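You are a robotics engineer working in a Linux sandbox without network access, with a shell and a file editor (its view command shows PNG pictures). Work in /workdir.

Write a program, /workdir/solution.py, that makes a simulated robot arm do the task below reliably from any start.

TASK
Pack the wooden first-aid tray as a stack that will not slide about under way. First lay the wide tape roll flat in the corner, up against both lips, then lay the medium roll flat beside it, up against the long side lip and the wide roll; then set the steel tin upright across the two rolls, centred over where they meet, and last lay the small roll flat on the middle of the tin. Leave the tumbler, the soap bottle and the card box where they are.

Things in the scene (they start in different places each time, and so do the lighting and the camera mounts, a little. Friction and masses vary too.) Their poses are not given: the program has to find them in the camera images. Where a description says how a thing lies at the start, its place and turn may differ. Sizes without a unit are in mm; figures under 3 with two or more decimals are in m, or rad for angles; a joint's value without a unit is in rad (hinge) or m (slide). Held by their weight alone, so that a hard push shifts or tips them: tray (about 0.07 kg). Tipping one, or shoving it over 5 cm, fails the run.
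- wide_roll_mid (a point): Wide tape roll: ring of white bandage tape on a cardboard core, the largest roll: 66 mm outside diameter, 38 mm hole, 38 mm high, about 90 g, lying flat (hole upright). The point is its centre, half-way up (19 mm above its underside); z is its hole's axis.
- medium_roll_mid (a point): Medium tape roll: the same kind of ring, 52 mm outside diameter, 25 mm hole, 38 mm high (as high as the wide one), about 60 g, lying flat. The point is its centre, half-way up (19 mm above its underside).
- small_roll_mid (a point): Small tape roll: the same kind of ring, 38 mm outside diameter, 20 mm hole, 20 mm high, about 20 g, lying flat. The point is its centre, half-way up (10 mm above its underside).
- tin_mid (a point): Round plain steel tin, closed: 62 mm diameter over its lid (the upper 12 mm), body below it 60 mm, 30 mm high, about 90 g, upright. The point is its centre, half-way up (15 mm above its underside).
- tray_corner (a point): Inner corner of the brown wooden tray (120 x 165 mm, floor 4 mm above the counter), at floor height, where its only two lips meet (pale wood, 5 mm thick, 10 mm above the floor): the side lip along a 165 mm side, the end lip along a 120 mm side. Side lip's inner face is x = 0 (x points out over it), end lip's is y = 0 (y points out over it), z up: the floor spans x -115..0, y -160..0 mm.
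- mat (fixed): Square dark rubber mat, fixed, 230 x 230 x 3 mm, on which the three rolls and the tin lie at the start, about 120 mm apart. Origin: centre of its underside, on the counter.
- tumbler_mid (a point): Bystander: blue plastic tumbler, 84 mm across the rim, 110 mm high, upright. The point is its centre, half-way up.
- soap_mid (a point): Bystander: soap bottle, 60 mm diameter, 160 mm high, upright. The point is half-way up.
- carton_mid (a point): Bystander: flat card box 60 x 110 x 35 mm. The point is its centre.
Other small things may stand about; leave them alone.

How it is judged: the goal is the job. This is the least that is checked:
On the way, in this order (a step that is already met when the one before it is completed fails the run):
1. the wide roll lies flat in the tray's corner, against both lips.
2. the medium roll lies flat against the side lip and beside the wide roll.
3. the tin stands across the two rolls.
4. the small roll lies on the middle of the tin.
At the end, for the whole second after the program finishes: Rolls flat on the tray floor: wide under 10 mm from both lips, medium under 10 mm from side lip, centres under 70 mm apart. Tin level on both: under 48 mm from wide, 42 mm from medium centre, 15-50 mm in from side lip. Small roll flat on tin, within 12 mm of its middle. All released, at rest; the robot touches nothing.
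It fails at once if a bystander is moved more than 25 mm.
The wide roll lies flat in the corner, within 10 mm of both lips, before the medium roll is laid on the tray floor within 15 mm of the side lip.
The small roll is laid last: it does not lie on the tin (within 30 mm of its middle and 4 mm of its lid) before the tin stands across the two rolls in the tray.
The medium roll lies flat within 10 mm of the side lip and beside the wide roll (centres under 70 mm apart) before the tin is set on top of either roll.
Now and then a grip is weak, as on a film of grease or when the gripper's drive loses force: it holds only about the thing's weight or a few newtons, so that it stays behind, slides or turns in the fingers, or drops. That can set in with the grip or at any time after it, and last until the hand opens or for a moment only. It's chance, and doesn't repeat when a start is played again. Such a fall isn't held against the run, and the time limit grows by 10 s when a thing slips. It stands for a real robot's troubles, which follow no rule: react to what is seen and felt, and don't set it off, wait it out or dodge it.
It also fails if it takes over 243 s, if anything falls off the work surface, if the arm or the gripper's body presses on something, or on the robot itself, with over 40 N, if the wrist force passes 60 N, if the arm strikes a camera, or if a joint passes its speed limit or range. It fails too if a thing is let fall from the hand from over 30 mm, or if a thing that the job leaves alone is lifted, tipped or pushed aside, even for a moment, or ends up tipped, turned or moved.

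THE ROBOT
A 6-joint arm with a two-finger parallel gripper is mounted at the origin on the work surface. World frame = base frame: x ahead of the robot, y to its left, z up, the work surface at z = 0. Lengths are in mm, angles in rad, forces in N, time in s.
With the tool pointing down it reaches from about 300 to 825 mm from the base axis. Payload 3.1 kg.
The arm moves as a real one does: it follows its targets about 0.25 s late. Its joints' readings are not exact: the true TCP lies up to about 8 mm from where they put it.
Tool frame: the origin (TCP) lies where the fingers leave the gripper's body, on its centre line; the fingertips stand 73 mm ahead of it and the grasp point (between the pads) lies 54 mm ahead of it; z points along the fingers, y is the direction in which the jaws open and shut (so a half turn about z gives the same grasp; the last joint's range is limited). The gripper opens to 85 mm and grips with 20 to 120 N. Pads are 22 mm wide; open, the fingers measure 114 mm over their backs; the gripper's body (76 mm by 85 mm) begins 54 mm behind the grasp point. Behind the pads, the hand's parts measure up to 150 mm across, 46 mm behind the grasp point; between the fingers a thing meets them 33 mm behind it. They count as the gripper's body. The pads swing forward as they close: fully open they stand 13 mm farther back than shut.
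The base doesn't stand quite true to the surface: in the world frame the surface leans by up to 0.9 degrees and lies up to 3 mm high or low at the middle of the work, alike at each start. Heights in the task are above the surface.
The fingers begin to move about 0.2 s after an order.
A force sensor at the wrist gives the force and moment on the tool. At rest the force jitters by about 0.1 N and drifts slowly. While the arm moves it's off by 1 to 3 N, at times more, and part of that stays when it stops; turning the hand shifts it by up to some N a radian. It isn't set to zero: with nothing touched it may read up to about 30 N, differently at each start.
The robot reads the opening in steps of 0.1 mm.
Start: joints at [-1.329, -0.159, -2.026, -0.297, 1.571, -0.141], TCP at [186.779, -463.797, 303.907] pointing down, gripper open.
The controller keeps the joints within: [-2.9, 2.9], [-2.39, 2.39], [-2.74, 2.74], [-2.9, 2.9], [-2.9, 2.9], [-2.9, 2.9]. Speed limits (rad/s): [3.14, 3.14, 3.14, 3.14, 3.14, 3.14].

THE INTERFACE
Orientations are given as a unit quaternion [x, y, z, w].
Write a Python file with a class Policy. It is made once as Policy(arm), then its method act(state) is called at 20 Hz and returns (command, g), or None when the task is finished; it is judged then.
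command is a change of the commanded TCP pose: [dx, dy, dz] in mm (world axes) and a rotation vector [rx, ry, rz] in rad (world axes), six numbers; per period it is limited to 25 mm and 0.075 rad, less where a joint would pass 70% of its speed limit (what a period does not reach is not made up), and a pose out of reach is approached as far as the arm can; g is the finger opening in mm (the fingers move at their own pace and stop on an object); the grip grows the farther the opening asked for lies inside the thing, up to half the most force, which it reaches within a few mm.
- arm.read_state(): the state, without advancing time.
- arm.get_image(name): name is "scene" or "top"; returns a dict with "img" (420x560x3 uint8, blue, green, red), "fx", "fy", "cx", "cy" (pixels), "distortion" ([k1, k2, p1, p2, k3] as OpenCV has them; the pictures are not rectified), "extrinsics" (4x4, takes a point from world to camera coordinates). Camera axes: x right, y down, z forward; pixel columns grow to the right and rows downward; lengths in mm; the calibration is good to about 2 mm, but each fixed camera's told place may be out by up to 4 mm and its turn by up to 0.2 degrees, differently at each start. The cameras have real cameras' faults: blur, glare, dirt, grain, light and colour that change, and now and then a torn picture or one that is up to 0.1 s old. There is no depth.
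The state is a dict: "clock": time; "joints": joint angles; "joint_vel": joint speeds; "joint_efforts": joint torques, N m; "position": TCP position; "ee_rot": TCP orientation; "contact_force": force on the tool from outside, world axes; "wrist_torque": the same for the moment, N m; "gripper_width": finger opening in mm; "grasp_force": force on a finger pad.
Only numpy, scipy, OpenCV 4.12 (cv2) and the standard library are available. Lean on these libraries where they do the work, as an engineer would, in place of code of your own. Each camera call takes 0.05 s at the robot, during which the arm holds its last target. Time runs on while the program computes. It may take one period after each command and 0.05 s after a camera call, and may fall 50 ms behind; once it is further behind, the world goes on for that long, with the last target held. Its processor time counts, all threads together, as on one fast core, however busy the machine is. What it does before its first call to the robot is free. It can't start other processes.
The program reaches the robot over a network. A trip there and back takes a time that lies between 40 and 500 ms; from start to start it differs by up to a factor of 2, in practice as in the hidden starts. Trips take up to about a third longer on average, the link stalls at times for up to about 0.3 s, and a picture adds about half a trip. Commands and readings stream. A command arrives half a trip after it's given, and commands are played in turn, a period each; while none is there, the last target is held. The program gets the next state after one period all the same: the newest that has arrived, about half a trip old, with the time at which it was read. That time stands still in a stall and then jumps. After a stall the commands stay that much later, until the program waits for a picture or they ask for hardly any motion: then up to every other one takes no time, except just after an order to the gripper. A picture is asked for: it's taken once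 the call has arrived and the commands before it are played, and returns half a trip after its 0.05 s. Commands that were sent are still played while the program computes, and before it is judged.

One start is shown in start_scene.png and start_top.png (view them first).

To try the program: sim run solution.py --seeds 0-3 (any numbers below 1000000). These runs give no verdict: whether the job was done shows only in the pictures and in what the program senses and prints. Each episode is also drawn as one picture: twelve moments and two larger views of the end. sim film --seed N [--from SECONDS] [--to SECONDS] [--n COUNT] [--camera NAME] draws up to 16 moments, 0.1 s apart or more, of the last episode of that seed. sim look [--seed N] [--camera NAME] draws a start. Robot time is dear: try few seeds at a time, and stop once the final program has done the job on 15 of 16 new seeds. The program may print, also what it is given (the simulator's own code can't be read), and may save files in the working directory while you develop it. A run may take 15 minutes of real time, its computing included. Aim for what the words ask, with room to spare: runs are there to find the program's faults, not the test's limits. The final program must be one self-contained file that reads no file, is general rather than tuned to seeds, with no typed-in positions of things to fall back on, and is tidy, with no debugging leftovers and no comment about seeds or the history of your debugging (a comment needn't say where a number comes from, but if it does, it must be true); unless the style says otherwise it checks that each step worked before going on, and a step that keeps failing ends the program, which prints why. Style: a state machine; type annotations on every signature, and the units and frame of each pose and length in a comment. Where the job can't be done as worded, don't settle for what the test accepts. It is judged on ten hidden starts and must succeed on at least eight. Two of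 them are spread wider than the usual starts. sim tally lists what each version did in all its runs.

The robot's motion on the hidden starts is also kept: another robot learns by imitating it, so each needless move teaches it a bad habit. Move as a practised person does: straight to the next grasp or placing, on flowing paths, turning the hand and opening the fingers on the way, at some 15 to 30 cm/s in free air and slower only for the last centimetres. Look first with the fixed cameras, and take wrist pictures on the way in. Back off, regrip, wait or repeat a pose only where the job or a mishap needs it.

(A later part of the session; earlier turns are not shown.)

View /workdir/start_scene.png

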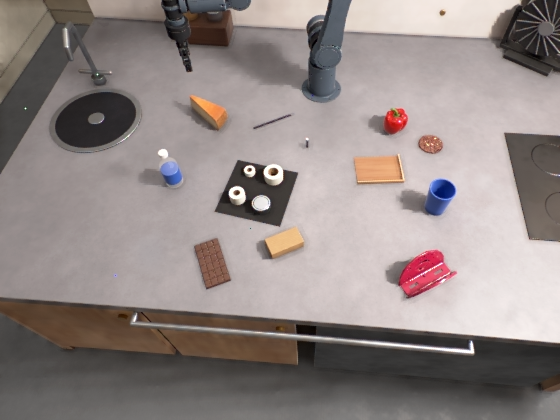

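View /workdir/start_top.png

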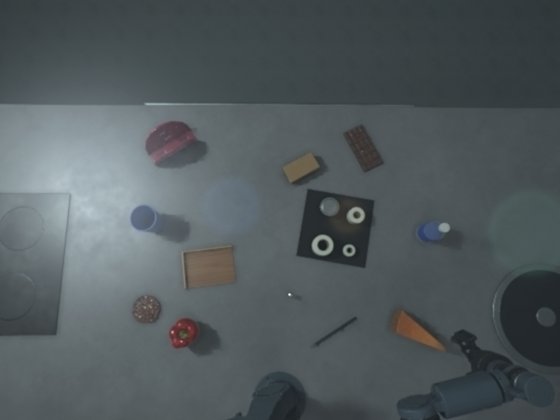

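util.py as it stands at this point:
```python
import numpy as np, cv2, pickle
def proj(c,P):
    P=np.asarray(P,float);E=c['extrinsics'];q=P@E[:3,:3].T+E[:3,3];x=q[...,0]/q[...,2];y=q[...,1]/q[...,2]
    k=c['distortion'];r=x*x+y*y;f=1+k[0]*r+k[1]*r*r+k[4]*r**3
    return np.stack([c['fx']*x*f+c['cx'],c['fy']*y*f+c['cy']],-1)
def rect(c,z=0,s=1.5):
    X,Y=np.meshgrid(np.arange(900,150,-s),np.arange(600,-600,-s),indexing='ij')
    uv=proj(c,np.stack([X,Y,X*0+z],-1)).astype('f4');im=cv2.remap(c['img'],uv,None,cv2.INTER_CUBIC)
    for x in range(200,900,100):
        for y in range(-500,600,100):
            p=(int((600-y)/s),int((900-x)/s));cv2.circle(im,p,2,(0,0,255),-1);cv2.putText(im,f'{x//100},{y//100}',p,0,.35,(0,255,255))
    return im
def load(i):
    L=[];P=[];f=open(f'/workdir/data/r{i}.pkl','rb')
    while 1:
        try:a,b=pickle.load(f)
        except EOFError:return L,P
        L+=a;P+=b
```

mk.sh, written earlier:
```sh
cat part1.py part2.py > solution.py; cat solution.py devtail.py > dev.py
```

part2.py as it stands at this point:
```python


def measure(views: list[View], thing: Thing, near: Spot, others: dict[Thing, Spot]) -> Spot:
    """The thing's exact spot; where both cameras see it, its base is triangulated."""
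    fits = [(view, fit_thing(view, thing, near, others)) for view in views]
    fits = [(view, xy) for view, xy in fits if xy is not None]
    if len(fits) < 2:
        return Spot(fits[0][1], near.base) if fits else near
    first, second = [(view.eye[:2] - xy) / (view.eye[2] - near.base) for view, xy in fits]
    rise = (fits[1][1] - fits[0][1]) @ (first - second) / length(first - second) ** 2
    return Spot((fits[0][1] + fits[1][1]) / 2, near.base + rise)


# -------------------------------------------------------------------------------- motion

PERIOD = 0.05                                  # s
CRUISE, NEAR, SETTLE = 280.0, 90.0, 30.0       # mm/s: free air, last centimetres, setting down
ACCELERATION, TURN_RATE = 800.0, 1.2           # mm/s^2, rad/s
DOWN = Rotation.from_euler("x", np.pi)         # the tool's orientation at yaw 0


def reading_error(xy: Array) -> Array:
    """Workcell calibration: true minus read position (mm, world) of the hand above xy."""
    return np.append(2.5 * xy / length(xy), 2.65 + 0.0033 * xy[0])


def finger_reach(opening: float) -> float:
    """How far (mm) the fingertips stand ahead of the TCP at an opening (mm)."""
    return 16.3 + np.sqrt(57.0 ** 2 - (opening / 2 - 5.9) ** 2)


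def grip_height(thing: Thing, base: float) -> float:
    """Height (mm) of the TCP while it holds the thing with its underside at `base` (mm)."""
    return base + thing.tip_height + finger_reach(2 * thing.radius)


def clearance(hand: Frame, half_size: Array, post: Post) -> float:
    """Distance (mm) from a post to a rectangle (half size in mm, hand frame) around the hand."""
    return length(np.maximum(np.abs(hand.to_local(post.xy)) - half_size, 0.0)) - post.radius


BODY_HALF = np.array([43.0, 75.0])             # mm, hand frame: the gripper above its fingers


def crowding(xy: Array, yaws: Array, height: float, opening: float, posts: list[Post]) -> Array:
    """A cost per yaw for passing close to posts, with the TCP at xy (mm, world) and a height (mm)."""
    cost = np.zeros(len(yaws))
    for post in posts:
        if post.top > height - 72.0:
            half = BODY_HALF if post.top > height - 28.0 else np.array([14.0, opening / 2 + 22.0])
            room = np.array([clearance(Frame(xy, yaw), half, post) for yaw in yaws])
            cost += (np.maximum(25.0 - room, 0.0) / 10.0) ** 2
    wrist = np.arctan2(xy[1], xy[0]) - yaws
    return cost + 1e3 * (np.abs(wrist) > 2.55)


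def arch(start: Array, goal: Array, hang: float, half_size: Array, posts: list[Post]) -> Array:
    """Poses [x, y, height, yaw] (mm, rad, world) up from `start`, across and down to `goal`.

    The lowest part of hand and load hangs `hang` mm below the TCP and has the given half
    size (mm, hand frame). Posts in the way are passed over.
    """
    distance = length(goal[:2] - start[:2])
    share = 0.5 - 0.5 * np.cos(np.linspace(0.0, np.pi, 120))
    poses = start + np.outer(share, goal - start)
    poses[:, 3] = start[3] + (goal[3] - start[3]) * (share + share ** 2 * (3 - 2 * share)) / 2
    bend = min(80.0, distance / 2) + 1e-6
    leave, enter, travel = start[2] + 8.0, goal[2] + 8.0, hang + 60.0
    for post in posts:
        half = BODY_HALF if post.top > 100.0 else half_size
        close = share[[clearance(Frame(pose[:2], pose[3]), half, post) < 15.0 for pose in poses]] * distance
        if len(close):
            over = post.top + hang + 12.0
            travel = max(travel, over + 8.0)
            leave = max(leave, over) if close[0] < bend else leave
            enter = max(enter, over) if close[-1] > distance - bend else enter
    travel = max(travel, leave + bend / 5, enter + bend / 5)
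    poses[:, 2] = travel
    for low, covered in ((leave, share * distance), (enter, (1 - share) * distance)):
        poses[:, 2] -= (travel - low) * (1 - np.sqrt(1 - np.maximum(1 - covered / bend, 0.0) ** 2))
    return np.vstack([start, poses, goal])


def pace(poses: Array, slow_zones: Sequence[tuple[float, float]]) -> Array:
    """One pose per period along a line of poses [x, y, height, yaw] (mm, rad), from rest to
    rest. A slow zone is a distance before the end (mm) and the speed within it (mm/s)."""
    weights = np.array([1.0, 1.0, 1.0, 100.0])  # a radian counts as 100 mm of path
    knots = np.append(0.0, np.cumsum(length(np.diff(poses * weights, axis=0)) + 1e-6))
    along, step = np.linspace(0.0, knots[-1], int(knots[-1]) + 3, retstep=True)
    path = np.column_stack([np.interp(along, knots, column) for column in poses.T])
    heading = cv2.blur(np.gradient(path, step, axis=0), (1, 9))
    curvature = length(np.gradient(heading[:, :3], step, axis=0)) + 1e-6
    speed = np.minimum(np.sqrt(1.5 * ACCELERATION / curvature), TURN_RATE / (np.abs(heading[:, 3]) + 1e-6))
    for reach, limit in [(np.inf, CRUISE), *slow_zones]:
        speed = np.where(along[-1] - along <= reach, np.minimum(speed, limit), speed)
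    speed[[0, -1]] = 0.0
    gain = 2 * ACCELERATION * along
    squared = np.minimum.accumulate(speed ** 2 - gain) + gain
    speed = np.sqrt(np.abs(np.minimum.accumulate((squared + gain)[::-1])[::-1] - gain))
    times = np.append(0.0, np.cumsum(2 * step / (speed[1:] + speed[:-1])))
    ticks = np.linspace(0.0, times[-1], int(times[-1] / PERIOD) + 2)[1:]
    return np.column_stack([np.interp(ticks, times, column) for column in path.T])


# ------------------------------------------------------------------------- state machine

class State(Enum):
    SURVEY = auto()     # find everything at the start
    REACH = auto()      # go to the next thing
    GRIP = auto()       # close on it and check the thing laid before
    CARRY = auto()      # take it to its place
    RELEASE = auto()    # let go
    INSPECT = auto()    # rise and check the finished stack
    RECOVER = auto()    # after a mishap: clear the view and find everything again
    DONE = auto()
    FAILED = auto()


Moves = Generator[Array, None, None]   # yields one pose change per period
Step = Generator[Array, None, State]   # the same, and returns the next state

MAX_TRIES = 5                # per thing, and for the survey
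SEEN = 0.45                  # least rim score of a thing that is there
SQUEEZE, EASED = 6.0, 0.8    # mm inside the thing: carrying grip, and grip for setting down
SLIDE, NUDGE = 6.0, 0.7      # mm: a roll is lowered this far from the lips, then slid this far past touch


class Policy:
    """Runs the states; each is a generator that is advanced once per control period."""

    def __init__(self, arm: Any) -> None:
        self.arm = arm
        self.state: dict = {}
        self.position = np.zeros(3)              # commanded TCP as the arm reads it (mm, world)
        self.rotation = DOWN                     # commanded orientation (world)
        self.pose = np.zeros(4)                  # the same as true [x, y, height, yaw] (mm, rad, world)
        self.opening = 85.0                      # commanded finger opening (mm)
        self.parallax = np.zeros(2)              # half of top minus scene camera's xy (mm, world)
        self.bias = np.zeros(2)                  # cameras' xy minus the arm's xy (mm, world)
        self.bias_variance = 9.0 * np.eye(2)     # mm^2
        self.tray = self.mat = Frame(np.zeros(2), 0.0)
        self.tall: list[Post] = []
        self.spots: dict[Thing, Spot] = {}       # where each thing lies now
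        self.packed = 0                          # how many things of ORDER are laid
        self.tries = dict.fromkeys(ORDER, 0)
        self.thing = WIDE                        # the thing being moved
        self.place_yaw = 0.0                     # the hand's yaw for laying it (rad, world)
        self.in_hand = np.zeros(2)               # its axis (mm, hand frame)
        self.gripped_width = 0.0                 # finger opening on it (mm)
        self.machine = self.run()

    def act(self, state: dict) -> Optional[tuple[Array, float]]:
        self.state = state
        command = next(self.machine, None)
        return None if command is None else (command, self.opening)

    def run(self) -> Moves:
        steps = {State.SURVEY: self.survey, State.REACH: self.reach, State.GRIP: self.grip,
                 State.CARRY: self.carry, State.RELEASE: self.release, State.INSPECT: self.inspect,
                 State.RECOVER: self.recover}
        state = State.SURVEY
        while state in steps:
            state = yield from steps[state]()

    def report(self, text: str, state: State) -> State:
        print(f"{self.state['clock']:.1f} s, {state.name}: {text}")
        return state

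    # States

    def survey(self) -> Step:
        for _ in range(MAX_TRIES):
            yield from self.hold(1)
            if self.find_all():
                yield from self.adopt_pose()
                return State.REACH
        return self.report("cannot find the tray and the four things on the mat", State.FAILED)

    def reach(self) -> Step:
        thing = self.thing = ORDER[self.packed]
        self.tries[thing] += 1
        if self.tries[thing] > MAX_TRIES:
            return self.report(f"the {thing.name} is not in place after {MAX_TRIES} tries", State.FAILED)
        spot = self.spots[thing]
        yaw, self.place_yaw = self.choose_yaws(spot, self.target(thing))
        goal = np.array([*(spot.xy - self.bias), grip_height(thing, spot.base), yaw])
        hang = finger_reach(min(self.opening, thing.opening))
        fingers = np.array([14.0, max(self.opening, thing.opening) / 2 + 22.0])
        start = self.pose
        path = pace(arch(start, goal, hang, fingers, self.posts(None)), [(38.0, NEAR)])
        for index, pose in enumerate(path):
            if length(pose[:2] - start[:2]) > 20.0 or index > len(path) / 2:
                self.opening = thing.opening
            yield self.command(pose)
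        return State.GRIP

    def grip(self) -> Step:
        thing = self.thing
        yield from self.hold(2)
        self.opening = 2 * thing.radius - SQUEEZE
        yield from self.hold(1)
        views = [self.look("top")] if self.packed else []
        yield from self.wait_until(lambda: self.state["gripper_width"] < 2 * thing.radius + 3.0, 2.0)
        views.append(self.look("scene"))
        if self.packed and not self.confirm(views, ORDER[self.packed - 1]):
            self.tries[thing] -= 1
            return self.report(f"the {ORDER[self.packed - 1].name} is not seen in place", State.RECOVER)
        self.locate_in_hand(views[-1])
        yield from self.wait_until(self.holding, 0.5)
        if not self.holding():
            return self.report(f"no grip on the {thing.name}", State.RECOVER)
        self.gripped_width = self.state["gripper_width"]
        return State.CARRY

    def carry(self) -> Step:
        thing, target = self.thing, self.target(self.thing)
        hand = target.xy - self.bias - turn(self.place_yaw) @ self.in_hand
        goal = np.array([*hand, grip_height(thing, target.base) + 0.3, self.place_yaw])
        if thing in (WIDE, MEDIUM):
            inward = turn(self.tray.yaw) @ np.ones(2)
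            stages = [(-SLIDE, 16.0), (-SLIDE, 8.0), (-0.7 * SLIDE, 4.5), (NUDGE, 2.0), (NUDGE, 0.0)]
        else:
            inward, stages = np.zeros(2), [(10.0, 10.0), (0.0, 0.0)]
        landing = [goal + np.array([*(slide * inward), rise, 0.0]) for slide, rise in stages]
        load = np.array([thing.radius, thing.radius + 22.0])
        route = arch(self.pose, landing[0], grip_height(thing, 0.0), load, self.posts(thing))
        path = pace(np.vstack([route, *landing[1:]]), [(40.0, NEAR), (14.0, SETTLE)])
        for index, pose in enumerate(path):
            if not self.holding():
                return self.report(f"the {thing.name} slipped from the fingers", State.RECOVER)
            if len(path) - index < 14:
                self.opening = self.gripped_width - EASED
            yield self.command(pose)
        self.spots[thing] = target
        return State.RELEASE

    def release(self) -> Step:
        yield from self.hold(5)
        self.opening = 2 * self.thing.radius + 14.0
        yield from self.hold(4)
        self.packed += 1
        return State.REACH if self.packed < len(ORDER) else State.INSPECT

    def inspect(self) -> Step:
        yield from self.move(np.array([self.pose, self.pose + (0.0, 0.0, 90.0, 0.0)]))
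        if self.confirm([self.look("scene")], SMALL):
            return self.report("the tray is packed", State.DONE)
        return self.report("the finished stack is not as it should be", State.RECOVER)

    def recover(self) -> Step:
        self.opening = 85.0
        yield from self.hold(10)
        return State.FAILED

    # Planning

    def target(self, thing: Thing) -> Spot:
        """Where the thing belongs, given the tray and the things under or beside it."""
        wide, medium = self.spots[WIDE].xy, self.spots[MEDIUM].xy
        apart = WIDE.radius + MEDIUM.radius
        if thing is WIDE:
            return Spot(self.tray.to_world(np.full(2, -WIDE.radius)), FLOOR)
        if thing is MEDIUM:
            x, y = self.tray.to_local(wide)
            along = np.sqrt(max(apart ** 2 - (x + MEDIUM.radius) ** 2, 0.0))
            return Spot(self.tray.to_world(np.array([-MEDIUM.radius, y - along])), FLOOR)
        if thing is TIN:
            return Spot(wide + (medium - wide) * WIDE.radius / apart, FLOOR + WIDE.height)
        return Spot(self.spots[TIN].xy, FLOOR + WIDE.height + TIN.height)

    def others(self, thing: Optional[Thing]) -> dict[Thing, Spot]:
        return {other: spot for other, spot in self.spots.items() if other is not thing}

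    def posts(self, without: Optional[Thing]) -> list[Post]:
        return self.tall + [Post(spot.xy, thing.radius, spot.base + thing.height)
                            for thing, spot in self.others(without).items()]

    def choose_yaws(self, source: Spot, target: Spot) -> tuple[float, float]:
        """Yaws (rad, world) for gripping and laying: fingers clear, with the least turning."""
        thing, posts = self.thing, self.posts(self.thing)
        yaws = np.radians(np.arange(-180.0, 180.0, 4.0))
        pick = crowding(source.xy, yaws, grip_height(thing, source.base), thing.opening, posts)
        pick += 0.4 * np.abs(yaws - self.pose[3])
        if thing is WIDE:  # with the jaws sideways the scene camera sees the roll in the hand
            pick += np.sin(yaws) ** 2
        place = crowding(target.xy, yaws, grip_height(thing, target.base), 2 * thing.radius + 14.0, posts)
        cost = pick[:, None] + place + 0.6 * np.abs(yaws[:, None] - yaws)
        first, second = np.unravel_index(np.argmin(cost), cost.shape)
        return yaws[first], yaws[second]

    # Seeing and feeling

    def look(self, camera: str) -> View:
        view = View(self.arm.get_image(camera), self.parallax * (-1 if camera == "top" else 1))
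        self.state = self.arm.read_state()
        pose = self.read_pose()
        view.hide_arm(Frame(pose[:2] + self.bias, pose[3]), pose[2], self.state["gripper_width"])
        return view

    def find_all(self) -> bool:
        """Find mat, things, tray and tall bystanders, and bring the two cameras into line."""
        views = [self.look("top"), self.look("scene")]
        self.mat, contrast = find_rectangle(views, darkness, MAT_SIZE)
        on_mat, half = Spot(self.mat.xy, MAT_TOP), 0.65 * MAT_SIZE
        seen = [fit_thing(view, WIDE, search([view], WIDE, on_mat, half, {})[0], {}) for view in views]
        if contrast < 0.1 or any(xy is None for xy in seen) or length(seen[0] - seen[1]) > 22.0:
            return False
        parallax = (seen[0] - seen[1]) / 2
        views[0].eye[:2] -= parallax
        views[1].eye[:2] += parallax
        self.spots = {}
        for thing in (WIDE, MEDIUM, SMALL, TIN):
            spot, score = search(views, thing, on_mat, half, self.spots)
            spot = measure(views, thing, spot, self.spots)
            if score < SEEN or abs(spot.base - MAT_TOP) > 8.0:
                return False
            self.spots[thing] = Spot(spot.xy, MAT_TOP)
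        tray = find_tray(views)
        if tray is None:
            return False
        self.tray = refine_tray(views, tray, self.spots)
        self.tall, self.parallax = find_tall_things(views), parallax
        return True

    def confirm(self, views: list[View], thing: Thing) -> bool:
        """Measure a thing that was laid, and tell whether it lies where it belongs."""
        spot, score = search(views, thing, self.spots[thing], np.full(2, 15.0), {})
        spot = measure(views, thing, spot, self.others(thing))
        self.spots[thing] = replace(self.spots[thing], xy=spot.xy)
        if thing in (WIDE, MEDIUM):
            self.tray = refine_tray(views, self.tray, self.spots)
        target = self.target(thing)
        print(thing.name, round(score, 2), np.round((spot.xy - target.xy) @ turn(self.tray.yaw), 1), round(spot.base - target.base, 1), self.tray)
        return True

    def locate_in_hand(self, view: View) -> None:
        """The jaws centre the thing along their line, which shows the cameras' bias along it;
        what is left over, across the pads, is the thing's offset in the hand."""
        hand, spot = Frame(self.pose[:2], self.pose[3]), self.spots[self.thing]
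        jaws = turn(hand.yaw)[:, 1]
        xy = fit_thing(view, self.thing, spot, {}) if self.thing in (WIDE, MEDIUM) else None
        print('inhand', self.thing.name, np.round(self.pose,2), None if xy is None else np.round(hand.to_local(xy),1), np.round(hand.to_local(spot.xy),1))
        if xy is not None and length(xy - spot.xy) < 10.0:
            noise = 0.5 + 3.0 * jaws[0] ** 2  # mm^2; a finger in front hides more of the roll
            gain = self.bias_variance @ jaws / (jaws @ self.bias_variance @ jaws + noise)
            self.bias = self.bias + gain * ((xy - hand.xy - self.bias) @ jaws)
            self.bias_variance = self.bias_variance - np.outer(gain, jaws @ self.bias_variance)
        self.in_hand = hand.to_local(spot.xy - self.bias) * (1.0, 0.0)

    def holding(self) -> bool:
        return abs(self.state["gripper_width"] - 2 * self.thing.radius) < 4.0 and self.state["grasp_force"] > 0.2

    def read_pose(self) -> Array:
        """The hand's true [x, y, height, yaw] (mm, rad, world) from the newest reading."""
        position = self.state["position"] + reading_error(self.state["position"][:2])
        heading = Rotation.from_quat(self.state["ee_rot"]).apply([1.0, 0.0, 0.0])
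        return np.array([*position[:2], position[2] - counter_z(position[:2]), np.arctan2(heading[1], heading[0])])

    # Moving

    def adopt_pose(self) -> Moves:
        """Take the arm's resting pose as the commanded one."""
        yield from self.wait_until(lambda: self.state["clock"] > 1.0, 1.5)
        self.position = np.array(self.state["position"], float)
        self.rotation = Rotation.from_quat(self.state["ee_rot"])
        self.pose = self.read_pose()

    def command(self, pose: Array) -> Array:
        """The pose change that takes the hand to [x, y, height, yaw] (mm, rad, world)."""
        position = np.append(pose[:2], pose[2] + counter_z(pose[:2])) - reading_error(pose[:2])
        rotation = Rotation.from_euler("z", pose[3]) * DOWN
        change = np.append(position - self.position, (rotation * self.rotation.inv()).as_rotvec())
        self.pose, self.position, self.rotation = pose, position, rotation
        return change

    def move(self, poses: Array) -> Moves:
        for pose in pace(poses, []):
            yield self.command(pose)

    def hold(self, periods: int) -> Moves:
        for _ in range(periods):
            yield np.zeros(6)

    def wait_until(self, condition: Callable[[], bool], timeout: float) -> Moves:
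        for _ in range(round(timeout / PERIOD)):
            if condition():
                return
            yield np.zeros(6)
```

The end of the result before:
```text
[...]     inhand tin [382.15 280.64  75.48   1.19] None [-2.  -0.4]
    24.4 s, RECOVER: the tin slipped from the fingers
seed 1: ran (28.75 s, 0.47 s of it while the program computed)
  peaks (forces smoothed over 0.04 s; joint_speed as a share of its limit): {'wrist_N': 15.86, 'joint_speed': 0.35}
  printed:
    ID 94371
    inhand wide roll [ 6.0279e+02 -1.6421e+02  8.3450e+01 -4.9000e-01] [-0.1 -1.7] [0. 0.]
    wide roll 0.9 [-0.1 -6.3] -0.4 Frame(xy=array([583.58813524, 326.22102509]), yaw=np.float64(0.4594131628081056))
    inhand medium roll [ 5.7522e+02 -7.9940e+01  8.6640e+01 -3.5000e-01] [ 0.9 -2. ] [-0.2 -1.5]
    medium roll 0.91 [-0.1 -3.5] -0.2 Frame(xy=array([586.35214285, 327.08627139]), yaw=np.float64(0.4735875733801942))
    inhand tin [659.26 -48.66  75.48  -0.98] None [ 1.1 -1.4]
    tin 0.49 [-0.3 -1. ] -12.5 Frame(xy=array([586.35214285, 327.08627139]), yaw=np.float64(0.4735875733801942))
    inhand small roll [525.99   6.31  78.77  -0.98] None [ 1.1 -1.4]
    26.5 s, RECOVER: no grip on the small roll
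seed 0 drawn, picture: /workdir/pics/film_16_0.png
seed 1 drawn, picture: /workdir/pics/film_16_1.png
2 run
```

```bash
cd /workdir; cat > lg.py <<'E'
import sys;from util import *
np.set_printoptions(precision=1,suppress=True,linewidth=200,floatmode='fixed')
L,P=load(sys.argv[1]);a,b,n=float(sys.argv[2]),float(sys.argv[3]),int(sys.argv[4])
for i,l in enumerate(L):
    s=l['st']
    if a<=s['clock']<=b and i%n==0:print(i,'%.2f'%s['clock'],l['ph'][:5],l['p'],s['position'],s['contact_force'],'%.1f %.1f %.1f'%(l['g'],s['gripper_width'],s['grasp_force']))
E
cat > pv.py <<'E'
import sys;from util import *
R=[]
for i in sys.argv[1:]:
  L,P=load(i);o=[]
  for n,c,st,k in P[2:]:
    l=L[min(k,len(L)-1)]
    for p in([st['position']-[0,0,50]] if n=='scene' and l['thing'][0] in'wm' else [])+([np.r_[l['tray'][0]-[40,60],20]] if l['thing'][0]!='w' or l['ph']!='grip' else []):
      o.append(cv2.resize(cv2.getRectSubPix(c['img'],(70,70),tuple(map(float,proj(c,p)))),None,fx=4,fy=4,interpolation=2))
  o+=[o[0]*0]*(-len(o)%5);R+=[np.hstack(o[j:j+5]) for j in range(0,len(o),5)]
cv2.imwrite('z.png',np.vstack(R))
E
python3 lg.py 92383 0 14 3; python3 lg.py 92383 20 27 2;python3 lg.py 94371 23.5 27 2; python3 pv.py 92383 94371
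```

View /workdir/z.png

View /workdir/pics/film_16_1.png

```text
0 0.00 surve [0.0 0.0 0.0] [ 184.9 -461.4  298.6] [ 2.4  4.6 -7.7] 85.0 85.4 0.0
3 1.85 reach [ 184.9 -461.3  307.5] [ 184.9 -461.4  298.7] [ 2.6  4.8 -7.8] 85.0 85.0 0.0
6 2.06 reach [ 191.5 -444.6  316.7] [ 184.9 -461.4  298.7] [ 2.5  4.7 -7.7] 85.0 85.0 0.0
9 2.20 reach [ 204.8 -410.3  321.5] [ 184.9 -461.4  298.7] [ 2.4  4.6 -7.8] 85.0 85.0 0.0
12 2.31 reach [ 219.8 -371.7  322.0] [ 184.9 -461.4  298.7] [ 2.4  4.7 -7.8] 85.0 85.0 0.0
15 2.43 reach [ 234.8 -333.3  321.7] [ 185.0 -461.8  299.7] [ 2.8  4.7 -8.8] 85.0 85.0 0.0
18 2.54 reach [ 249.8 -294.9  321.4] [ 184.8 -462.3  302.8] [ 1.7  4.5 -8.0] 85.0 85.0 0.0
21 2.69 reach [ 264.7 -256.7  321.1] [ 186.2 -458.8  311.1] [ 2.2  4.5 -7.9] 85.0 85.0 0.0
24 2.94 reach [ 279.6 -218.5  320.9] [ 201.5 -428.1  328.3] [ 3.2  5.1 -8.2] 85.0 85.0 0.0
27 3.09 reach [ 294.5 -180.4  320.6] [ 215.3 -394.6  331.5] [ 2.7  6.7 -7.0] 85.0 85.0 0.0
30 3.26 reach [ 309.4 -142.3  320.3] [ 231.8 -353.4  332.6] [ 3.3  4.6 -7.4] 85.0 85.0 0.0
33 3.36 reach [ 324.3 -104.3  320.0] [ 241.9 -328.0  332.7] [ 2.3  3.1 -8.5] 85.0 85.0 0.0
36 3.51 reach [339.3 -66.3 319.7] [ 257.1 -289.8  332.5] [ 3.2  5.1 -9.1] 85.0 85.0 0.0
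39 3.62 reach [354.3 -28.2 319.4] [ 268.9 -260.1  332.2] [ 1.0  4.1 -9.9] 85.0 85.0 0.0
42 3.77 reach [369.4   9.9 319.1] [ 284.0 -221.9  331.8] [ 2.4  3.7 -6.9] 85.0 85.0 0.0
45 3.98 reach [384.5  48.1 318.8] [ 304.0 -171.2  331.3] [ 1.3  4.2 -7.9] 85.0 85.0 0.0
48 4.07 reach [399.7  86.3 318.5] [ 313.1 -148.1  331.0] [ 2.0  3.5 -5.8] 85.0 85.0 0.0
51 4.31 reach [414.8 124.5 318.3] [335.5 -86.2 328.5] [ 1.7  4.9 -8.7] 85.0 85.0 0.0
54 4.41 reach [426.0 152.8 314.2] [344.6 -60.7 325.5] [ 0.3  6.1 -7.8] 85.0 85.0 0.0
57 4.52 reach [435.4 176.5 288.7] [355.1 -33.6 325.0] [ 2.2  4.7 -8.8] 85.0 85.0 0.0
60 4.67 reach [441.9 193.1 251.0] [370.0   4.1 325.0] [ 1.9  2.5 -8.5] 85.0 85.0 0.0
63 4.82 reach [446.1 203.5 210.7] [385.0  41.9 325.0] [ 1.7  3.9 -8.5] 85.0 85.0 0.0
66 5.03 reach [448.5 209.7 169.5] [405.5  94.1 325.0] [ 2.9  4.4 -8.4] 85.0 85.0 0.0
69 5.21 reach [449.6 212.4 133.5] [416.1 128.9 324.0] [ 1.7  3.1 -8.2] 85.0 85.0 0.0
72 5.37 reach [449.8 212.9 114.5] [426.1 153.1 314.3] [ 1.0  4.3 -6.8] 85.0 85.0 0.0
75 5.46 reach [449.8 212.9 101.1] [433.1 167.1 303.8] [ 0.8  4.3 -6.3] 85.0 85.0 0.0
78 5.57 reach [449.8 212.9  87.7] [439.8 181.6 283.7] [ 0.6  3.4 -6.3] 85.0 85.0 0.0
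81 5.78 reach [449.8 212.9  79.4] [448.2 201.1 231.9] [ 1.8  2.9 -7.1] 85.0 85.0 0.0
84 5.95 grip [449.8 212.9  79.4] [452.1 210.1 185.2] [ 3.4  4.4 -6.7] 60.0 85.0 0.0
87 6.09 grip [449.8 212.9  79.4] [453.0 213.4 153.8] [ 2.0  5.2 -8.1] 60.0 85.0 0.0
90 6.22 grip [449.8 212.9  79.4] [453.2 214.6 134.7] [ 1.1  2.6 -7.3] 60.0 85.0 0.0
93 6.41 grip [449.8 212.9  79.4] [453.3 215.3 113.5] [ 1.2  4.4 -7.9] 60.0 85.0 0.0
96 6.51 grip [449.8 212.9  79.4] [453.2 215.3 104.1] [-0.1  3.8 -8.3] 60.0 85.0 0.0
99 6.61 grip [449.8 212.9  79.4] [452.6 215.2  96.3] [ 1.1  4.2 -8.0] 60.0 85.0 0.0
102 6.85 grip [449.8 212.9  79.4] [451.3 214.0  87.3] [ 3.1  4.2 -6.5] 60.0 69.4 0.3
105 7.75 carry [449.8 212.9  88.3] [452.4 213.7  87.9] [-9.3  3.3 10.9] 60.0 62.6 65.8
108 7.80 carry [452.2 202.3 112.1] [452.4 213.7  88.0] [-9.2  3.4 11.0] 60.0 62.6 65.8
111 7.95 carry [460.0 168.2 131.9] [452.4 213.7  88.0] [-9.2  3.3 11.0] 60.0 62.6 65.8
114 8.19 carry [469.1 128.0 136.6] [452.4 213.7  88.0] [-9.2  3.3 11.1] 60.0 62.6 65.8
117 8.28 carry [478.4  87.4 136.7] [452.4 213.7  88.0] [-9.3  3.3 11.0] 60.0 62.6 65.8
120 8.51 carry [487.7  46.8 136.8] [451.0 211.3  91.0] [  0.7   6.0 -10.1] 60.0 62.6 65.5
123 8.61 carry [497.0   6.2 136.9] [452.4 207.6 101.3] [ 1.6  3.2 -9.5] 60.0 62.6 65.5
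126 8.68 carry [506.2 -34.1 133.2] [453.0 204.0 107.6] [  1.1   4.4 -10.3] 60.0 62.6 65.5
129 8.96 carry [513.0 -63.7 121.8] [464.8 160.0 133.1] [ 0.7  3.3 -8.7] 60.0 62.6 65.5
132 9.13 carry [515.4 -74.1 109.8] [475.1 116.4 138.6] [ 2.1  3.7 -7.7] 60.0 62.6 65.5
135 9.24 carry [515.6 -74.9  96.4] [480.8  87.8 138.8] [ 1.9  4.8 -9.7] 61.8 62.6 65.5
138 9.33 carry [516.3 -74.7  88.4] [484.4  63.3 138.5] [  1.9   4.0 -10.4] 61.8 62.6 65.5
141 9.58 carry [519.3 -73.7  85.4] [499.8  -3.3 138.6] [ 2.6  4.2 -8.4] 61.8 62.6 65.5
144 9.72 carry [523.3 -72.5  83.9] [506.4 -38.3 131.6] [  1.0   4.3 -10.0] 61.8 62.6 65.5
147 9.87 carry [524.6 -72.1  81.4] [510.6 -63.5 122.2] [ 1.3  4.6 -8.9] 61.8 62.6 65.5
150 9.97 relea [524.6 -72.1  81.4] [512.8 -72.6 115.0] [-0.2  4.8 -9.8] 61.8 62.6 65.6
153 10.15 relea [524.6 -72.1  81.4] [515.7 -76.6 101.9] [ 1.4  5.2 -9.8] 80.0 62.6 65.6
156 10.32 relea [524.6 -72.1  81.4] [517.8 -77.1  95.5] [ 1.3  3.9 -8.9] 80.0 62.6 64.4
159 10.47 reach [524.6 -72.1  90.3] [520.6 -77.7  92.3] [ 1.3  5.0 -7.3] 80.0 64.1 10.3
162 10.64 reach [524.6 -72.1 113.0] [524.5 -76.8  89.8] [ 1.4  3.0 -6.8] 80.0 64.1 10.0
165 10.73 reach [523.0 -58.1 123.7] [525.5 -75.9  88.4] [ 1.5  3.5 -6.9] 80.0 64.1 10.0
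168 10.88 reach [519.2 -24.1 129.2] [526.3 -75.0  87.5] [-4.4  4.5  7.1] 74.0 63.5 37.5
171 11.06 reach [514.7  15.7 130.4] [526.5 -74.5  86.7] [ 1.8  4.3 -7.8] 74.0 74.3 0.0
174 11.19 reach [510.3  55.0 130.2] [526.4 -74.4  86.8] [ 1.3  4.5 -8.4] 74.0 80.0 0.0
177 11.34 reach [506.0  93.9 130.1] [525.8 -74.2  96.7] [ 1.0  4.4 -8.5] 74.0 80.0 0.0
180 11.52 reach [501.7 132.6 129.9] [526.4 -69.8 115.7] [ 0.9  3.2 -9.1] 74.0 80.0 0.0
183 11.57 reach [497.4 171.2 129.8] [526.7 -64.6 121.3] [ 1.3  3.5 -7.7] 74.0 80.0 0.0
186 11.72 reach [493.1 209.8 129.7] [526.0 -40.3 132.3] [ 1.7  2.5 -6.0] 74.0 74.0 0.0
189 11.98 reach [488.8 248.8 129.5] [519.7  21.7 137.3] [ 2.2  3.7 -7.4] 74.0 74.0 0.0
192 12.13 reach [484.5 288.3 129.4] [515.4  60.3 137.7] [ 2.0  3.5 -8.7] 74.0 74.0 0.0
195 12.25 reach [480.1 328.1 127.1] [510.9  90.4 137.5] [ 1.6  5.5 -7.9] 74.0 74.0 0.0
198 12.44 reach [476.9 357.4 121.1] [503.6 139.5 137.8] [-0.9  4.3 -6.4] 74.0 74.0 0.0
201 12.59 reach [475.6 369.3 112.4] [499.3 178.0 137.8] [ 0.6  4.5 -7.7] 74.0 74.0 0.0
204 12.73 reach [475.6 369.3  99.0] [495.2 214.6 137.8] [ 0.7  2.1 -7.0] 74.0 74.0 0.0
207 12.86 reach [475.6 369.3  85.6] [491.6 247.1 137.7] [ 0.2  3.2 -8.4] 74.0 74.0 0.0
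210 13.01 grip [475.6 369.3  81.6] [487.4 286.5 137.2] [ 1.5  1.0 -7.8] 74.0 74.0 0.0
213 13.17 grip [475.6 369.3  81.6] [482.3 325.7 134.0] [ 1.2  2.9 -6.7] 46.0 74.0 0.0
318 20.08 reach [421.2 141.6 132.9] [ 500.8 -107.8  134.0] [ 1.7  1.9 -9.3] 84.0 75.2 0.0
320 20.19 reach [413.2 168.2 132.8] [494.4 -84.5 138.1] [ 1.3  2.5 -6.4] 84.0 84.0 0.0
322 20.29 reach [405.3 194.8 132.8] [487.4 -60.0 139.8] [ 1.5  3.1 -6.8] 84.0 84.0 0.0
324 20.42 reach [397.4 221.3 132.0] [477.6 -27.6 140.1] [ 1.7  3.4 -7.9] 84.0 84.0 0.0
326 20.52 reach [389.6 247.5 127.9] [469.4  -1.1 139.7] [-0.1  2.2 -7.5] 84.0 84.0 0.0
328 20.61 reach [383.5 267.8 120.7] [462.2  23.3 139.9] [ 2.9  3.1 -8.7] 84.0 84.0 0.0
330 20.71 reach [380.4 278.2 111.4] [454.3  49.9 139.9] [ 1.8  2.2 -9.7] 84.0 84.0 0.0
332 20.83 reach [380.1 279.2 102.4] [444.4  83.3 139.9] [ 0.7  2.9 -7.2] 84.0 84.0 0.0
334 20.93 reach [380.1 279.2  93.4] [436.4 110.0 139.8] [ 0.6  1.7 -8.2] 84.0 84.0 0.0
336 21.03 reach [380.1 279.2  84.5] [428.4 136.7 139.8] [ 0.4  3.0 -8.2] 84.0 84.0 0.0
338 21.13 reach [380.1 279.2  75.6] [419.3 163.0 140.1] [ 1.8  4.6 -6.7] 84.0 84.0 0.0
340 21.22 reach [380.1 279.2  71.6] [411.1 184.7 138.6] [ 2.9  1.5 -7.2] 84.0 84.0 0.0
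342 21.27 grip [380.1 279.2  71.6] [406.4 200.1 138.1] [ 1.8  3.9 -6.8] 84.0 84.0 0.0
344 21.38 grip [380.1 279.2  71.6] [398.7 225.7 135.5] [ 0.4  3.5 -7.5] 56.0 84.0 0.0
346 22.39 carry [380.1 279.2  72.6] [382.6 279.4  79.7] [ 2.9  4.7 -1.5] 56.0 59.9 65.2
348 23.40 carry [380.1 279.1  80.5] [382.8 277.3  77.7] [ 1.7  3.5 -7.1] 56.0 61.6 9.0
350 23.50 carry [380.9 276.8  96.0] [382.7 277.0  77.5] [ 2.0  3.7 -7.2] 56.0 61.6 9.0
352 23.52 carry [384.6 266.0 116.5] [382.6 277.0  77.5] [ 2.1  3.7 -7.2] 56.0 61.6 9.0
354 23.57 carry [391.4 245.8 133.9] [382.6 276.9  77.4] [ 2.3  3.4 -7.1] 56.0 61.6 9.0
356 23.67 carry [399.6 221.2 143.2] [382.5 276.8  77.3] [ 1.9  3.3 -7.1] 56.0 61.6 9.0
358 23.80 carry [408.4 195.1 145.1] [382.5 276.7  77.2] [ 2.4  3.3 -7.0] 56.0 61.6 9.0
360 23.90 carry [417.2 169.0 145.1] [382.4 276.7  77.2] [ 2.4  3.3 -7.0] 56.0 61.6 9.0
362 24.06 carry [426.1 142.8 145.2] [382.4 276.5  77.0] [ 2.3  3.6 -7.0] 56.0 61.6 9.0
364 24.06 carry [434.9 116.6 145.2] [382.4 276.5  77.0] [ 2.3  3.6 -7.0] 56.0 61.6 9.0
366 24.27 carry [443.7  90.5 145.3] [381.5 274.5  85.9] [ 1.8  3.3 -8.2] 56.0 61.6 7.7
368 24.39 recov [448.2  77.4 145.3] [384.1 269.2 102.7] [-0.6  5.1 -8.4] 85.0 56.7 0.0
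370 24.49 recov [448.2  77.4 145.3] [389.3 257.3 119.3] [ 0.4  2.3 -7.8] 85.0 56.0 0.0
372 24.59 recov [448.2  77.4 145.3] [395.3 241.2 132.6] [ 1.9  3.0 -5.5] 85.0 56.0 0.0
374 24.69 recov [448.2  77.4 145.3] [399.9 226.4 140.5] [ 0.0  5.0 -7.7] 85.0 56.0 0.0
376 24.79 recov [448.2  77.4 145.3] [406.3 207.2 144.9] [-0.6  2.3 -7.3] 85.0 56.0 0.0
378 24.89 end [448.2  77.4 145.3] [413.9 184.9 147.0] [ 1.5  3.9 -8.1] 85.0 56.0 0.0
384 23.57 reach [546.3  89.1 163.7] [590.6 240.6 154.5] [ 0.3 -3.5 -0.7] 60.0 76.0 0.0
386 23.68 reach [539.1  62.7 161.5] [587.8 226.5 162.7] [ 0.8 -4.0 -1.3] 60.0 73.6 0.0
388 23.74 reach [532.3  38.1 151.7] [584.5 213.5 165.7] [ 0.9 -4.8 -1.8] 60.0 64.5 0.0
390 23.82 reach [527.1  19.4 135.4] [579.2 194.7 167.7] [ 1.8 -4.8 -2.3] 60.0 60.0 0.0
392 23.98 reach [524.6  10.4 120.1] [568.7 155.1 170.0] [ 2.6 -2.3 -1.1] 60.0 60.0 0.0
394 24.09 reach [523.8   7.3 109.9] [561.2 126.8 170.7] [ 0.3 -3.2 -1.6] 60.0 60.0 0.0
396 24.18 reach [523.5   6.3 101.1] [554.9 102.6 170.9] [ 0.6 -4.5  0.0] 60.0 60.0 0.0
398 24.28 reach [523.5   6.3  92.2] [548.1  76.6 168.4] [ 2.2 -5.5 -1.0] 60.0 60.0 0.0
400 24.36 reach [523.5   6.3  83.3] [543.1  58.0 163.3] [ 1.1 -6.0 -2.6] 60.0 60.0 0.0
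402 24.51 reach [523.5   6.3  76.0] [536.6  28.1 154.4] [ 2.1 -4.4 -1.5] 60.0 60.0 0.0
404 24.59 grip [523.5   6.3  75.0] [533.8  18.6 146.3] [-0.3 -4.7 -2.1] 60.0 60.0 0.0
406 24.69 grip [523.5   6.3  75.0] [531.2   8.8 135.1] [ 1.1 -3.6 -2.8] 32.0 60.0 0.0
408 25.41 grip [523.5   6.3  75.0] [525.9   1.3  82.3] [ 1.0 -4.5 -1.9] 32.0 41.8 0.0
410 26.02 grip [523.5   6.3  75.0] [526.4   1.9  82.5] [-7.4 -5.9 11.3] 32.0 33.2 56.5
412 26.05 grip [523.5   6.3  75.0] [526.4   1.9  82.5] [-7.3 -5.9 11.5] 32.0 33.2 56.5
414 26.15 grip [523.5   6.3  75.0] [526.4   1.9  82.5] [-7.4 -5.9 11.4] 32.0 33.2 56.5
416 26.33 grip [523.5   6.3  75.0] [526.4   1.9  82.5] [-7.4 -5.9 11.5] 32.0 33.2 56.5
418 26.43 grip [523.5   6.3  75.0] [526.4   1.9  82.5] [-7.5 -6.0 11.4] 32.0 33.2 56.5
420 26.57 recov [523.5   6.3  75.0] [526.4   1.9  82.5] [-7.4 -5.9 11.4] 85.0 33.2 56.5
422 26.61 recov [523.5   6.3  75.0] [526.4   1.9  82.5] [-7.5 -6.0 11.3] 85.0 33.2 56.5
424 26.71 recov [523.5   6.3  75.0] [526.4   1.9  82.5] [-7.6 -6.0 11.5] 85.0 33.2 56.5
426 26.80 recov [523.5   6.3  75.0] [526.4   1.9  82.5] [-7.6 -6.0 11.5] 85.0 33.2 56.5
428 26.93 recov [523.5   6.3  75.0] [526.4   1.9  82.5] [-7.5 -6.0 11.5] 85.0 33.2 56.5
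```

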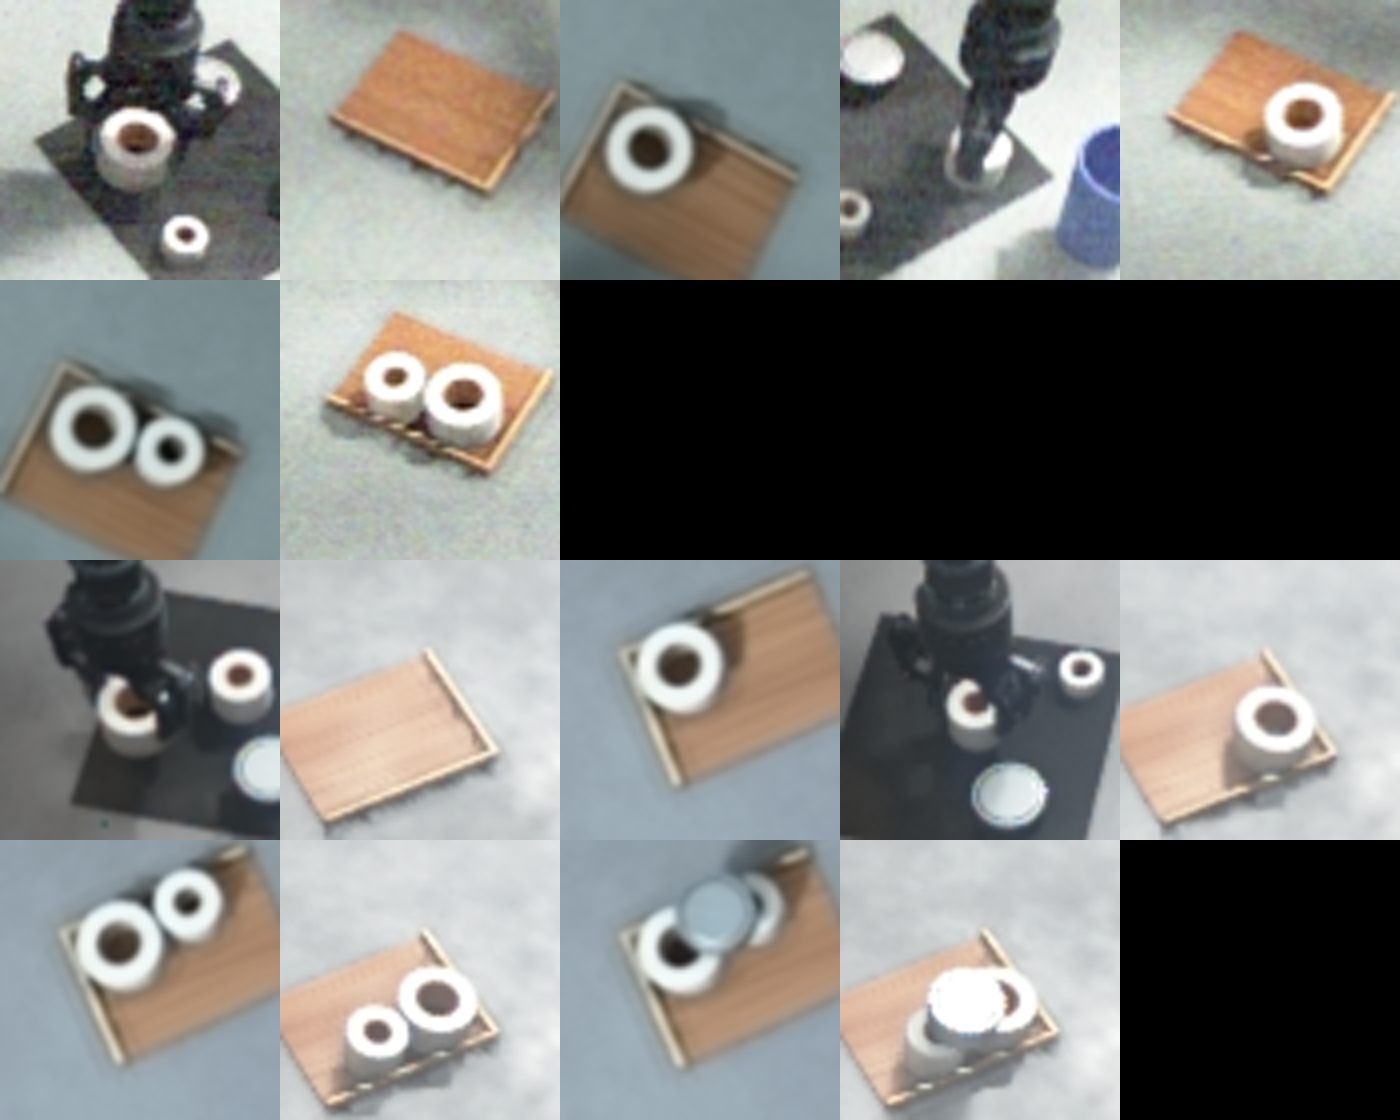

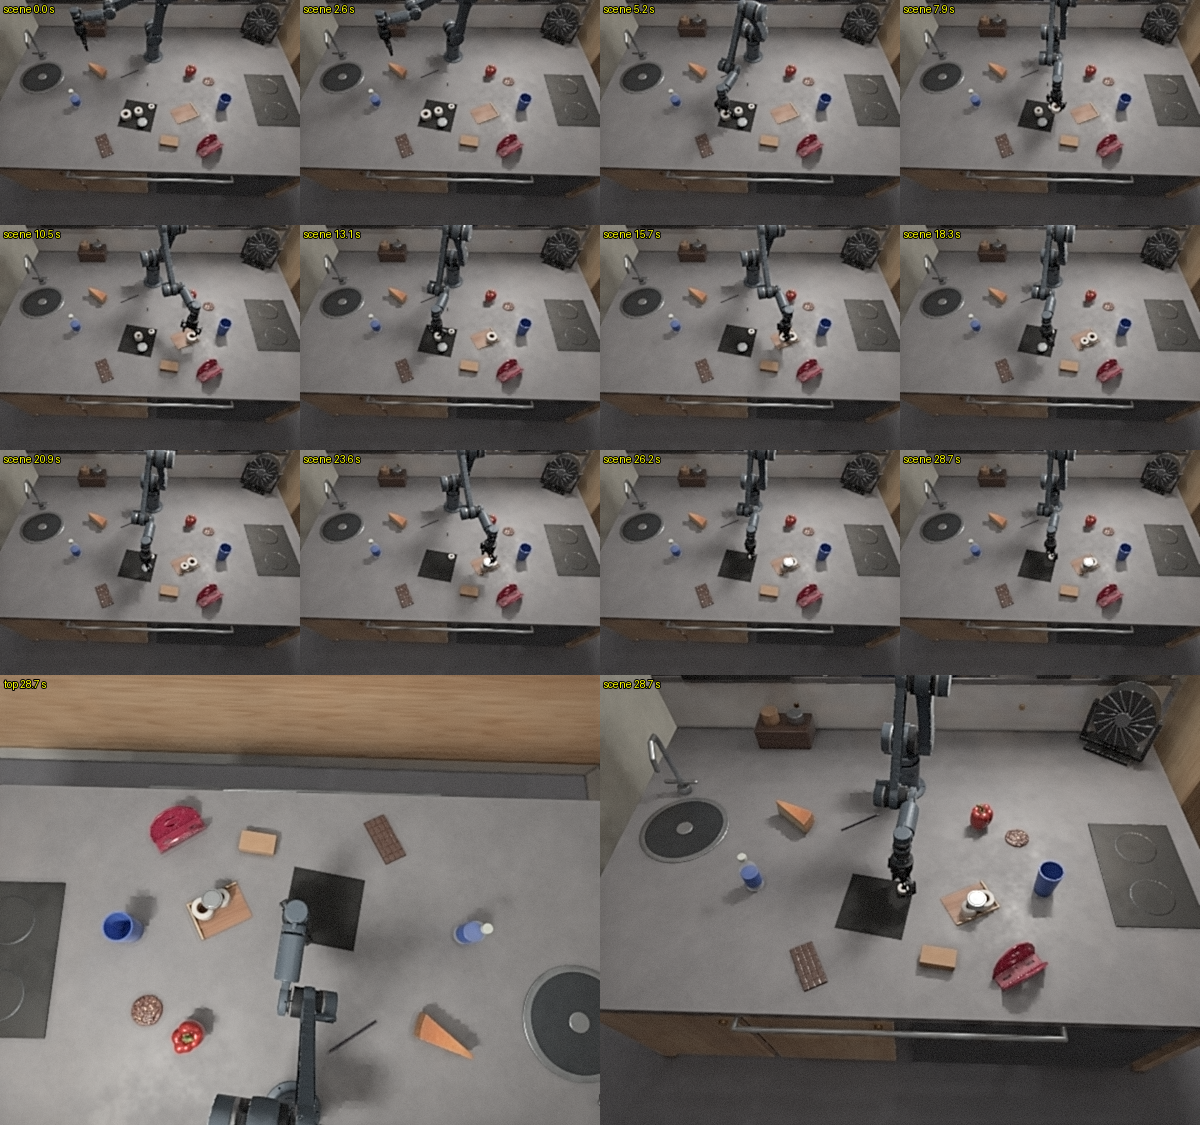

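```bash
cd /workdir; python3 - <<'E'
s=open('part2.py').read()
s=s.replace("""        self.position = np.zeros(3)              # commanded TCP as the arm reads it (mm, world)
        self.rotation = DOWN                     # commanded orientation (world)
        self.pose = np.zeros(4)                  # the same as true [x, y, height, yaw] (mm, rad, world)
""","""        self.position = START_POSITION           # commanded TCP as the arm reads it (mm, world)
        self.rotation = START_ROTATION           # commanded orientation (world)
        self.pose = true_pose(self.position, self.rotation)  # [x, y, height, yaw] (mm, rad, world)
""")
s=s.replace("""at yaw 0

""","""at yaw 0
START_POSITION = np.array([186.779, -463.797, 303.907])   # mm, world: the arm's first target
START_ROTATION = Rotation.from_euler("z", -1.188) * DOWN

""",1)
s=s.replace('''def finger_reach''','''def true_pose(position: Array, rotation: Rotation) -> Array:
    """The hand's [x, y, height, yaw] (mm, rad, world) for a TCP pose as the arm reads it."""
    position = position + reading_error(position[:2])
    heading = rotation.apply([1.0, 0.0, 0.0])
    return np.array([*position[:2], position[2] - counter_z(position[:2]), np.arctan2(heading[1], heading[0])])


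def finger_reach''',1)
a=s.index("    def read_pose");b=s.index("    # Moving");s=s[:a]+s[b:]
a=s.index("    def adopt_pose");b=s.index("    def command");s=s[:a]+s[b:]
s=s.replace("                yield from self.adopt_pose()\n","").replace("self.read_pose()",'true_pose(self.state["position"], Rotation.from_quat(self.state["ee_rot"]))')
s=s.replace("""            yield from self.hold(1)
            if self.find_all():
                return State.REACH
""","""            if self.find_all():
                return State.REACH
            yield from self.hold(1)
""")
s=s.replace("[(38.0, NEAR)]","[(38.0, NEAR), (5.0, SETTLE)]")
open('part2.py','w').write(s)
E
sh mk.sh; cat dev.py > ramp.py; cat >> ramp.py <<'E'
    def grip(s):
        yield from s.hold(10)
        D=2*s.thing.radius
        for d in [-1,.5,1.5,2.5,3.5,4.5,6,4.5,3.5,2.5,1.5]:
            s.opening=D-d
            yield from s.hold(20)
            print(s.thing.name,d,round(s.state['gripper_width'],1),round(s.state['grasp_force'],1),s.state['contact_force'].round(1),(s.state['position']-s.position).round(1))
        s.opening=D+14
        yield from s.hold(10)
        s.packed+=1
        return State.REACH if s.packed<4 else State.DONE
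E
sim run ramp.py --seeds 1
```

```text
seed 1: ran (59.04 s, 0.3 s of it while the program computed)
  peaks (forces smoothed over 0.04 s; joint_speed as a share of its limit): {'wrist_N': 10.77, 'joint_speed': 0.26}
  printed:
    ID 94371
    wide roll -1 67.0 0.0 [ 1.  -3.8 -1.8] [ 0.1 -0.1  0.1]
    wide roll 0.5 65.6 3.1 [ 0.9 -3.8 -0.5] [0.2 0.2 0.3]
    wide roll 1.5 64.8 18.9 [-1.3 -3.1  2.3] [0.3 0.2 0.5]
    wide roll 2.5 64.2 39.2 [-1.8 -3.   4.2] [0.4 0.2 0.7]
    wide roll 3.5 63.6 61.7 [-3.7 -2.4  7. ] [0.5 0.1 0.9]
    wide roll 4.5 63.6 63.2 [-3.8 -2.3  7.1] [0.5 0.1 0.9]
    wide roll 6 63.6 63.2 [-3.9 -2.3  7.1] [0.5 0.1 0.9]
    wide roll 4.5 63.6 63.2 [-3.8 -2.2  7.1] [0.5 0.1 0.9]
    wide roll 3.5 63.6 63.2 [-3.7 -2.3  7.3] [0.5 0.1 0.9]
    wide roll 2.5 63.7 57.4 [-2.8 -2.6  6. ] [0.5 0.1 0.9]
    wide roll 1.5 64.6 25.8 [ 1.1 -3.7  0.5] [0.4 0.1 0.6]
    medium roll -1 53.0 0.2 [ 1.3 -3.6 -1.6] [0.1 0.3 0.2]
    medium roll 0.5 51.5 2.1 [ 0.7 -3.3 -0.5] [0.2 0.2 0.2]
    medium roll 1.5 50.8 16.3 [-1.9 -3.   4.8] [0.3 0.2 0.3]
    medium roll 2.5 50.6 1.5 [ 1.2 -3.6 -1.8] [-0.5  0.4 -0.9]
    medium roll 3.5 50.6 1.4 [ 1.2 -3.6 -1.7] [-0.5  0.4 -0.9]
    medium roll 4.5 50.6 1.4 [ 1.2 -3.7 -1.9] [-0.5  0.4 -0.9]
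    medium roll 6 50.6 1.4 [ 1.2 -3.6 -1.7] [-0.5  0.4 -0.9]
    medium roll 4.5 50.6 1.4 [ 1.3 -3.6 -1.7] [-0.5  0.4 -0.9]
    medium roll 3.5 50.6 1.4 [ 1.3 -3.7 -1.7] [-0.5  0.4 -0.9]
    medium roll 2.5 50.6 1.4 [ 1.2 -3.8 -1.7] [-0.5  0.4 -0.9]
    medium roll 1.5 50.6 2.6 [ 1.3 -3.7 -1.5] [-0.5  0.4 -0.9]
    tin -1 63.0 0.3 [ 1.1 -3.6 -1.7] [0.3 1.4 0.2]
    tin 0.5 61.6 7.8 [ 0.7 -3.8  0.7] [0.4 1.7 0.5]
    tin 1.5 61.0 29.0 [-1.7 -3.7  2.9] [0.4 1.6 0.6]
    tin 2.5 60.4 52.7 [-3.  -3.4  4.2] [0.6 1.6 0.8]
    tin 3.5 60.1 64.0 [-1.8 -3.5  3.9] [0.6 1.6 0.9]
    tin 4.5 60.1 64.0 [-1.7 -3.6  3.8] [0.6 1.6 0.9]
    tin 6 60.1 64.0 [-1.8 -3.5  3.9] [0.6 1.6 0.9]
    tin 4.5 60.1 64.0 [-1.7 -3.6  3.9] [0.6 1.6 0.9]
    tin 3.5 60.1 64.0 [-1.9 -3.6  3.8] [0.6 1.6 0.9]
    tin 2.5 60.1 64.0 [-1.8 -3.5  4.1] [0.6 1.6 0.9]
    tin 1.5 60.6 43.6 [ 1.2 -4.   0.9] [0.6 1.6 0.8]
    small roll -1 39.0 0.1 [ 1.1 -3.8 -1.7] [0.  0.3 0.1]
    small roll 0.5 37.5 0.1 [ 1.2 -3.7 -1.6] [0.1 0.5 0.1]
    small roll 1.5 36.5 3.7 [ 0.7 -3.7 -0.3] [0.1 0.5 0.1]
    small roll 2.5 35.9 18.7 [ 0.4 -3.9  1.2] [0.2 0.5 0.3]
    small roll 3.5 35.3 37.0 [-1.2 -3.9  3.6] [0.2 0.5 0.4]
    small roll 4.5 34.7 56.3 [-2.8 -3.7  5.3] [0.3 0.5 0.5]
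    small roll 6 34.6 59.0 [-3.  -3.6  5.5] [0.3 0.5 0.5]
    small roll 4.5 34.6 59.0 [-3.1 -3.5  5.6] [0.3 0.5 0.5]
    small roll 3.5 34.7 54.5 [-2.4 -3.6  4.7] [0.3 0.5 0.5]
    small roll 2.5 35.5 26.5 [ 0.9 -4.2  0.1] [0.2 0.4 0.3]
    small roll 1.5 36.5 4.6 [ 0.9 -4.  -1.5] [0.1 0.5 0.2]
seed 1 drawn, picture: /workdir/pics/film_17_1.png
1 run
```

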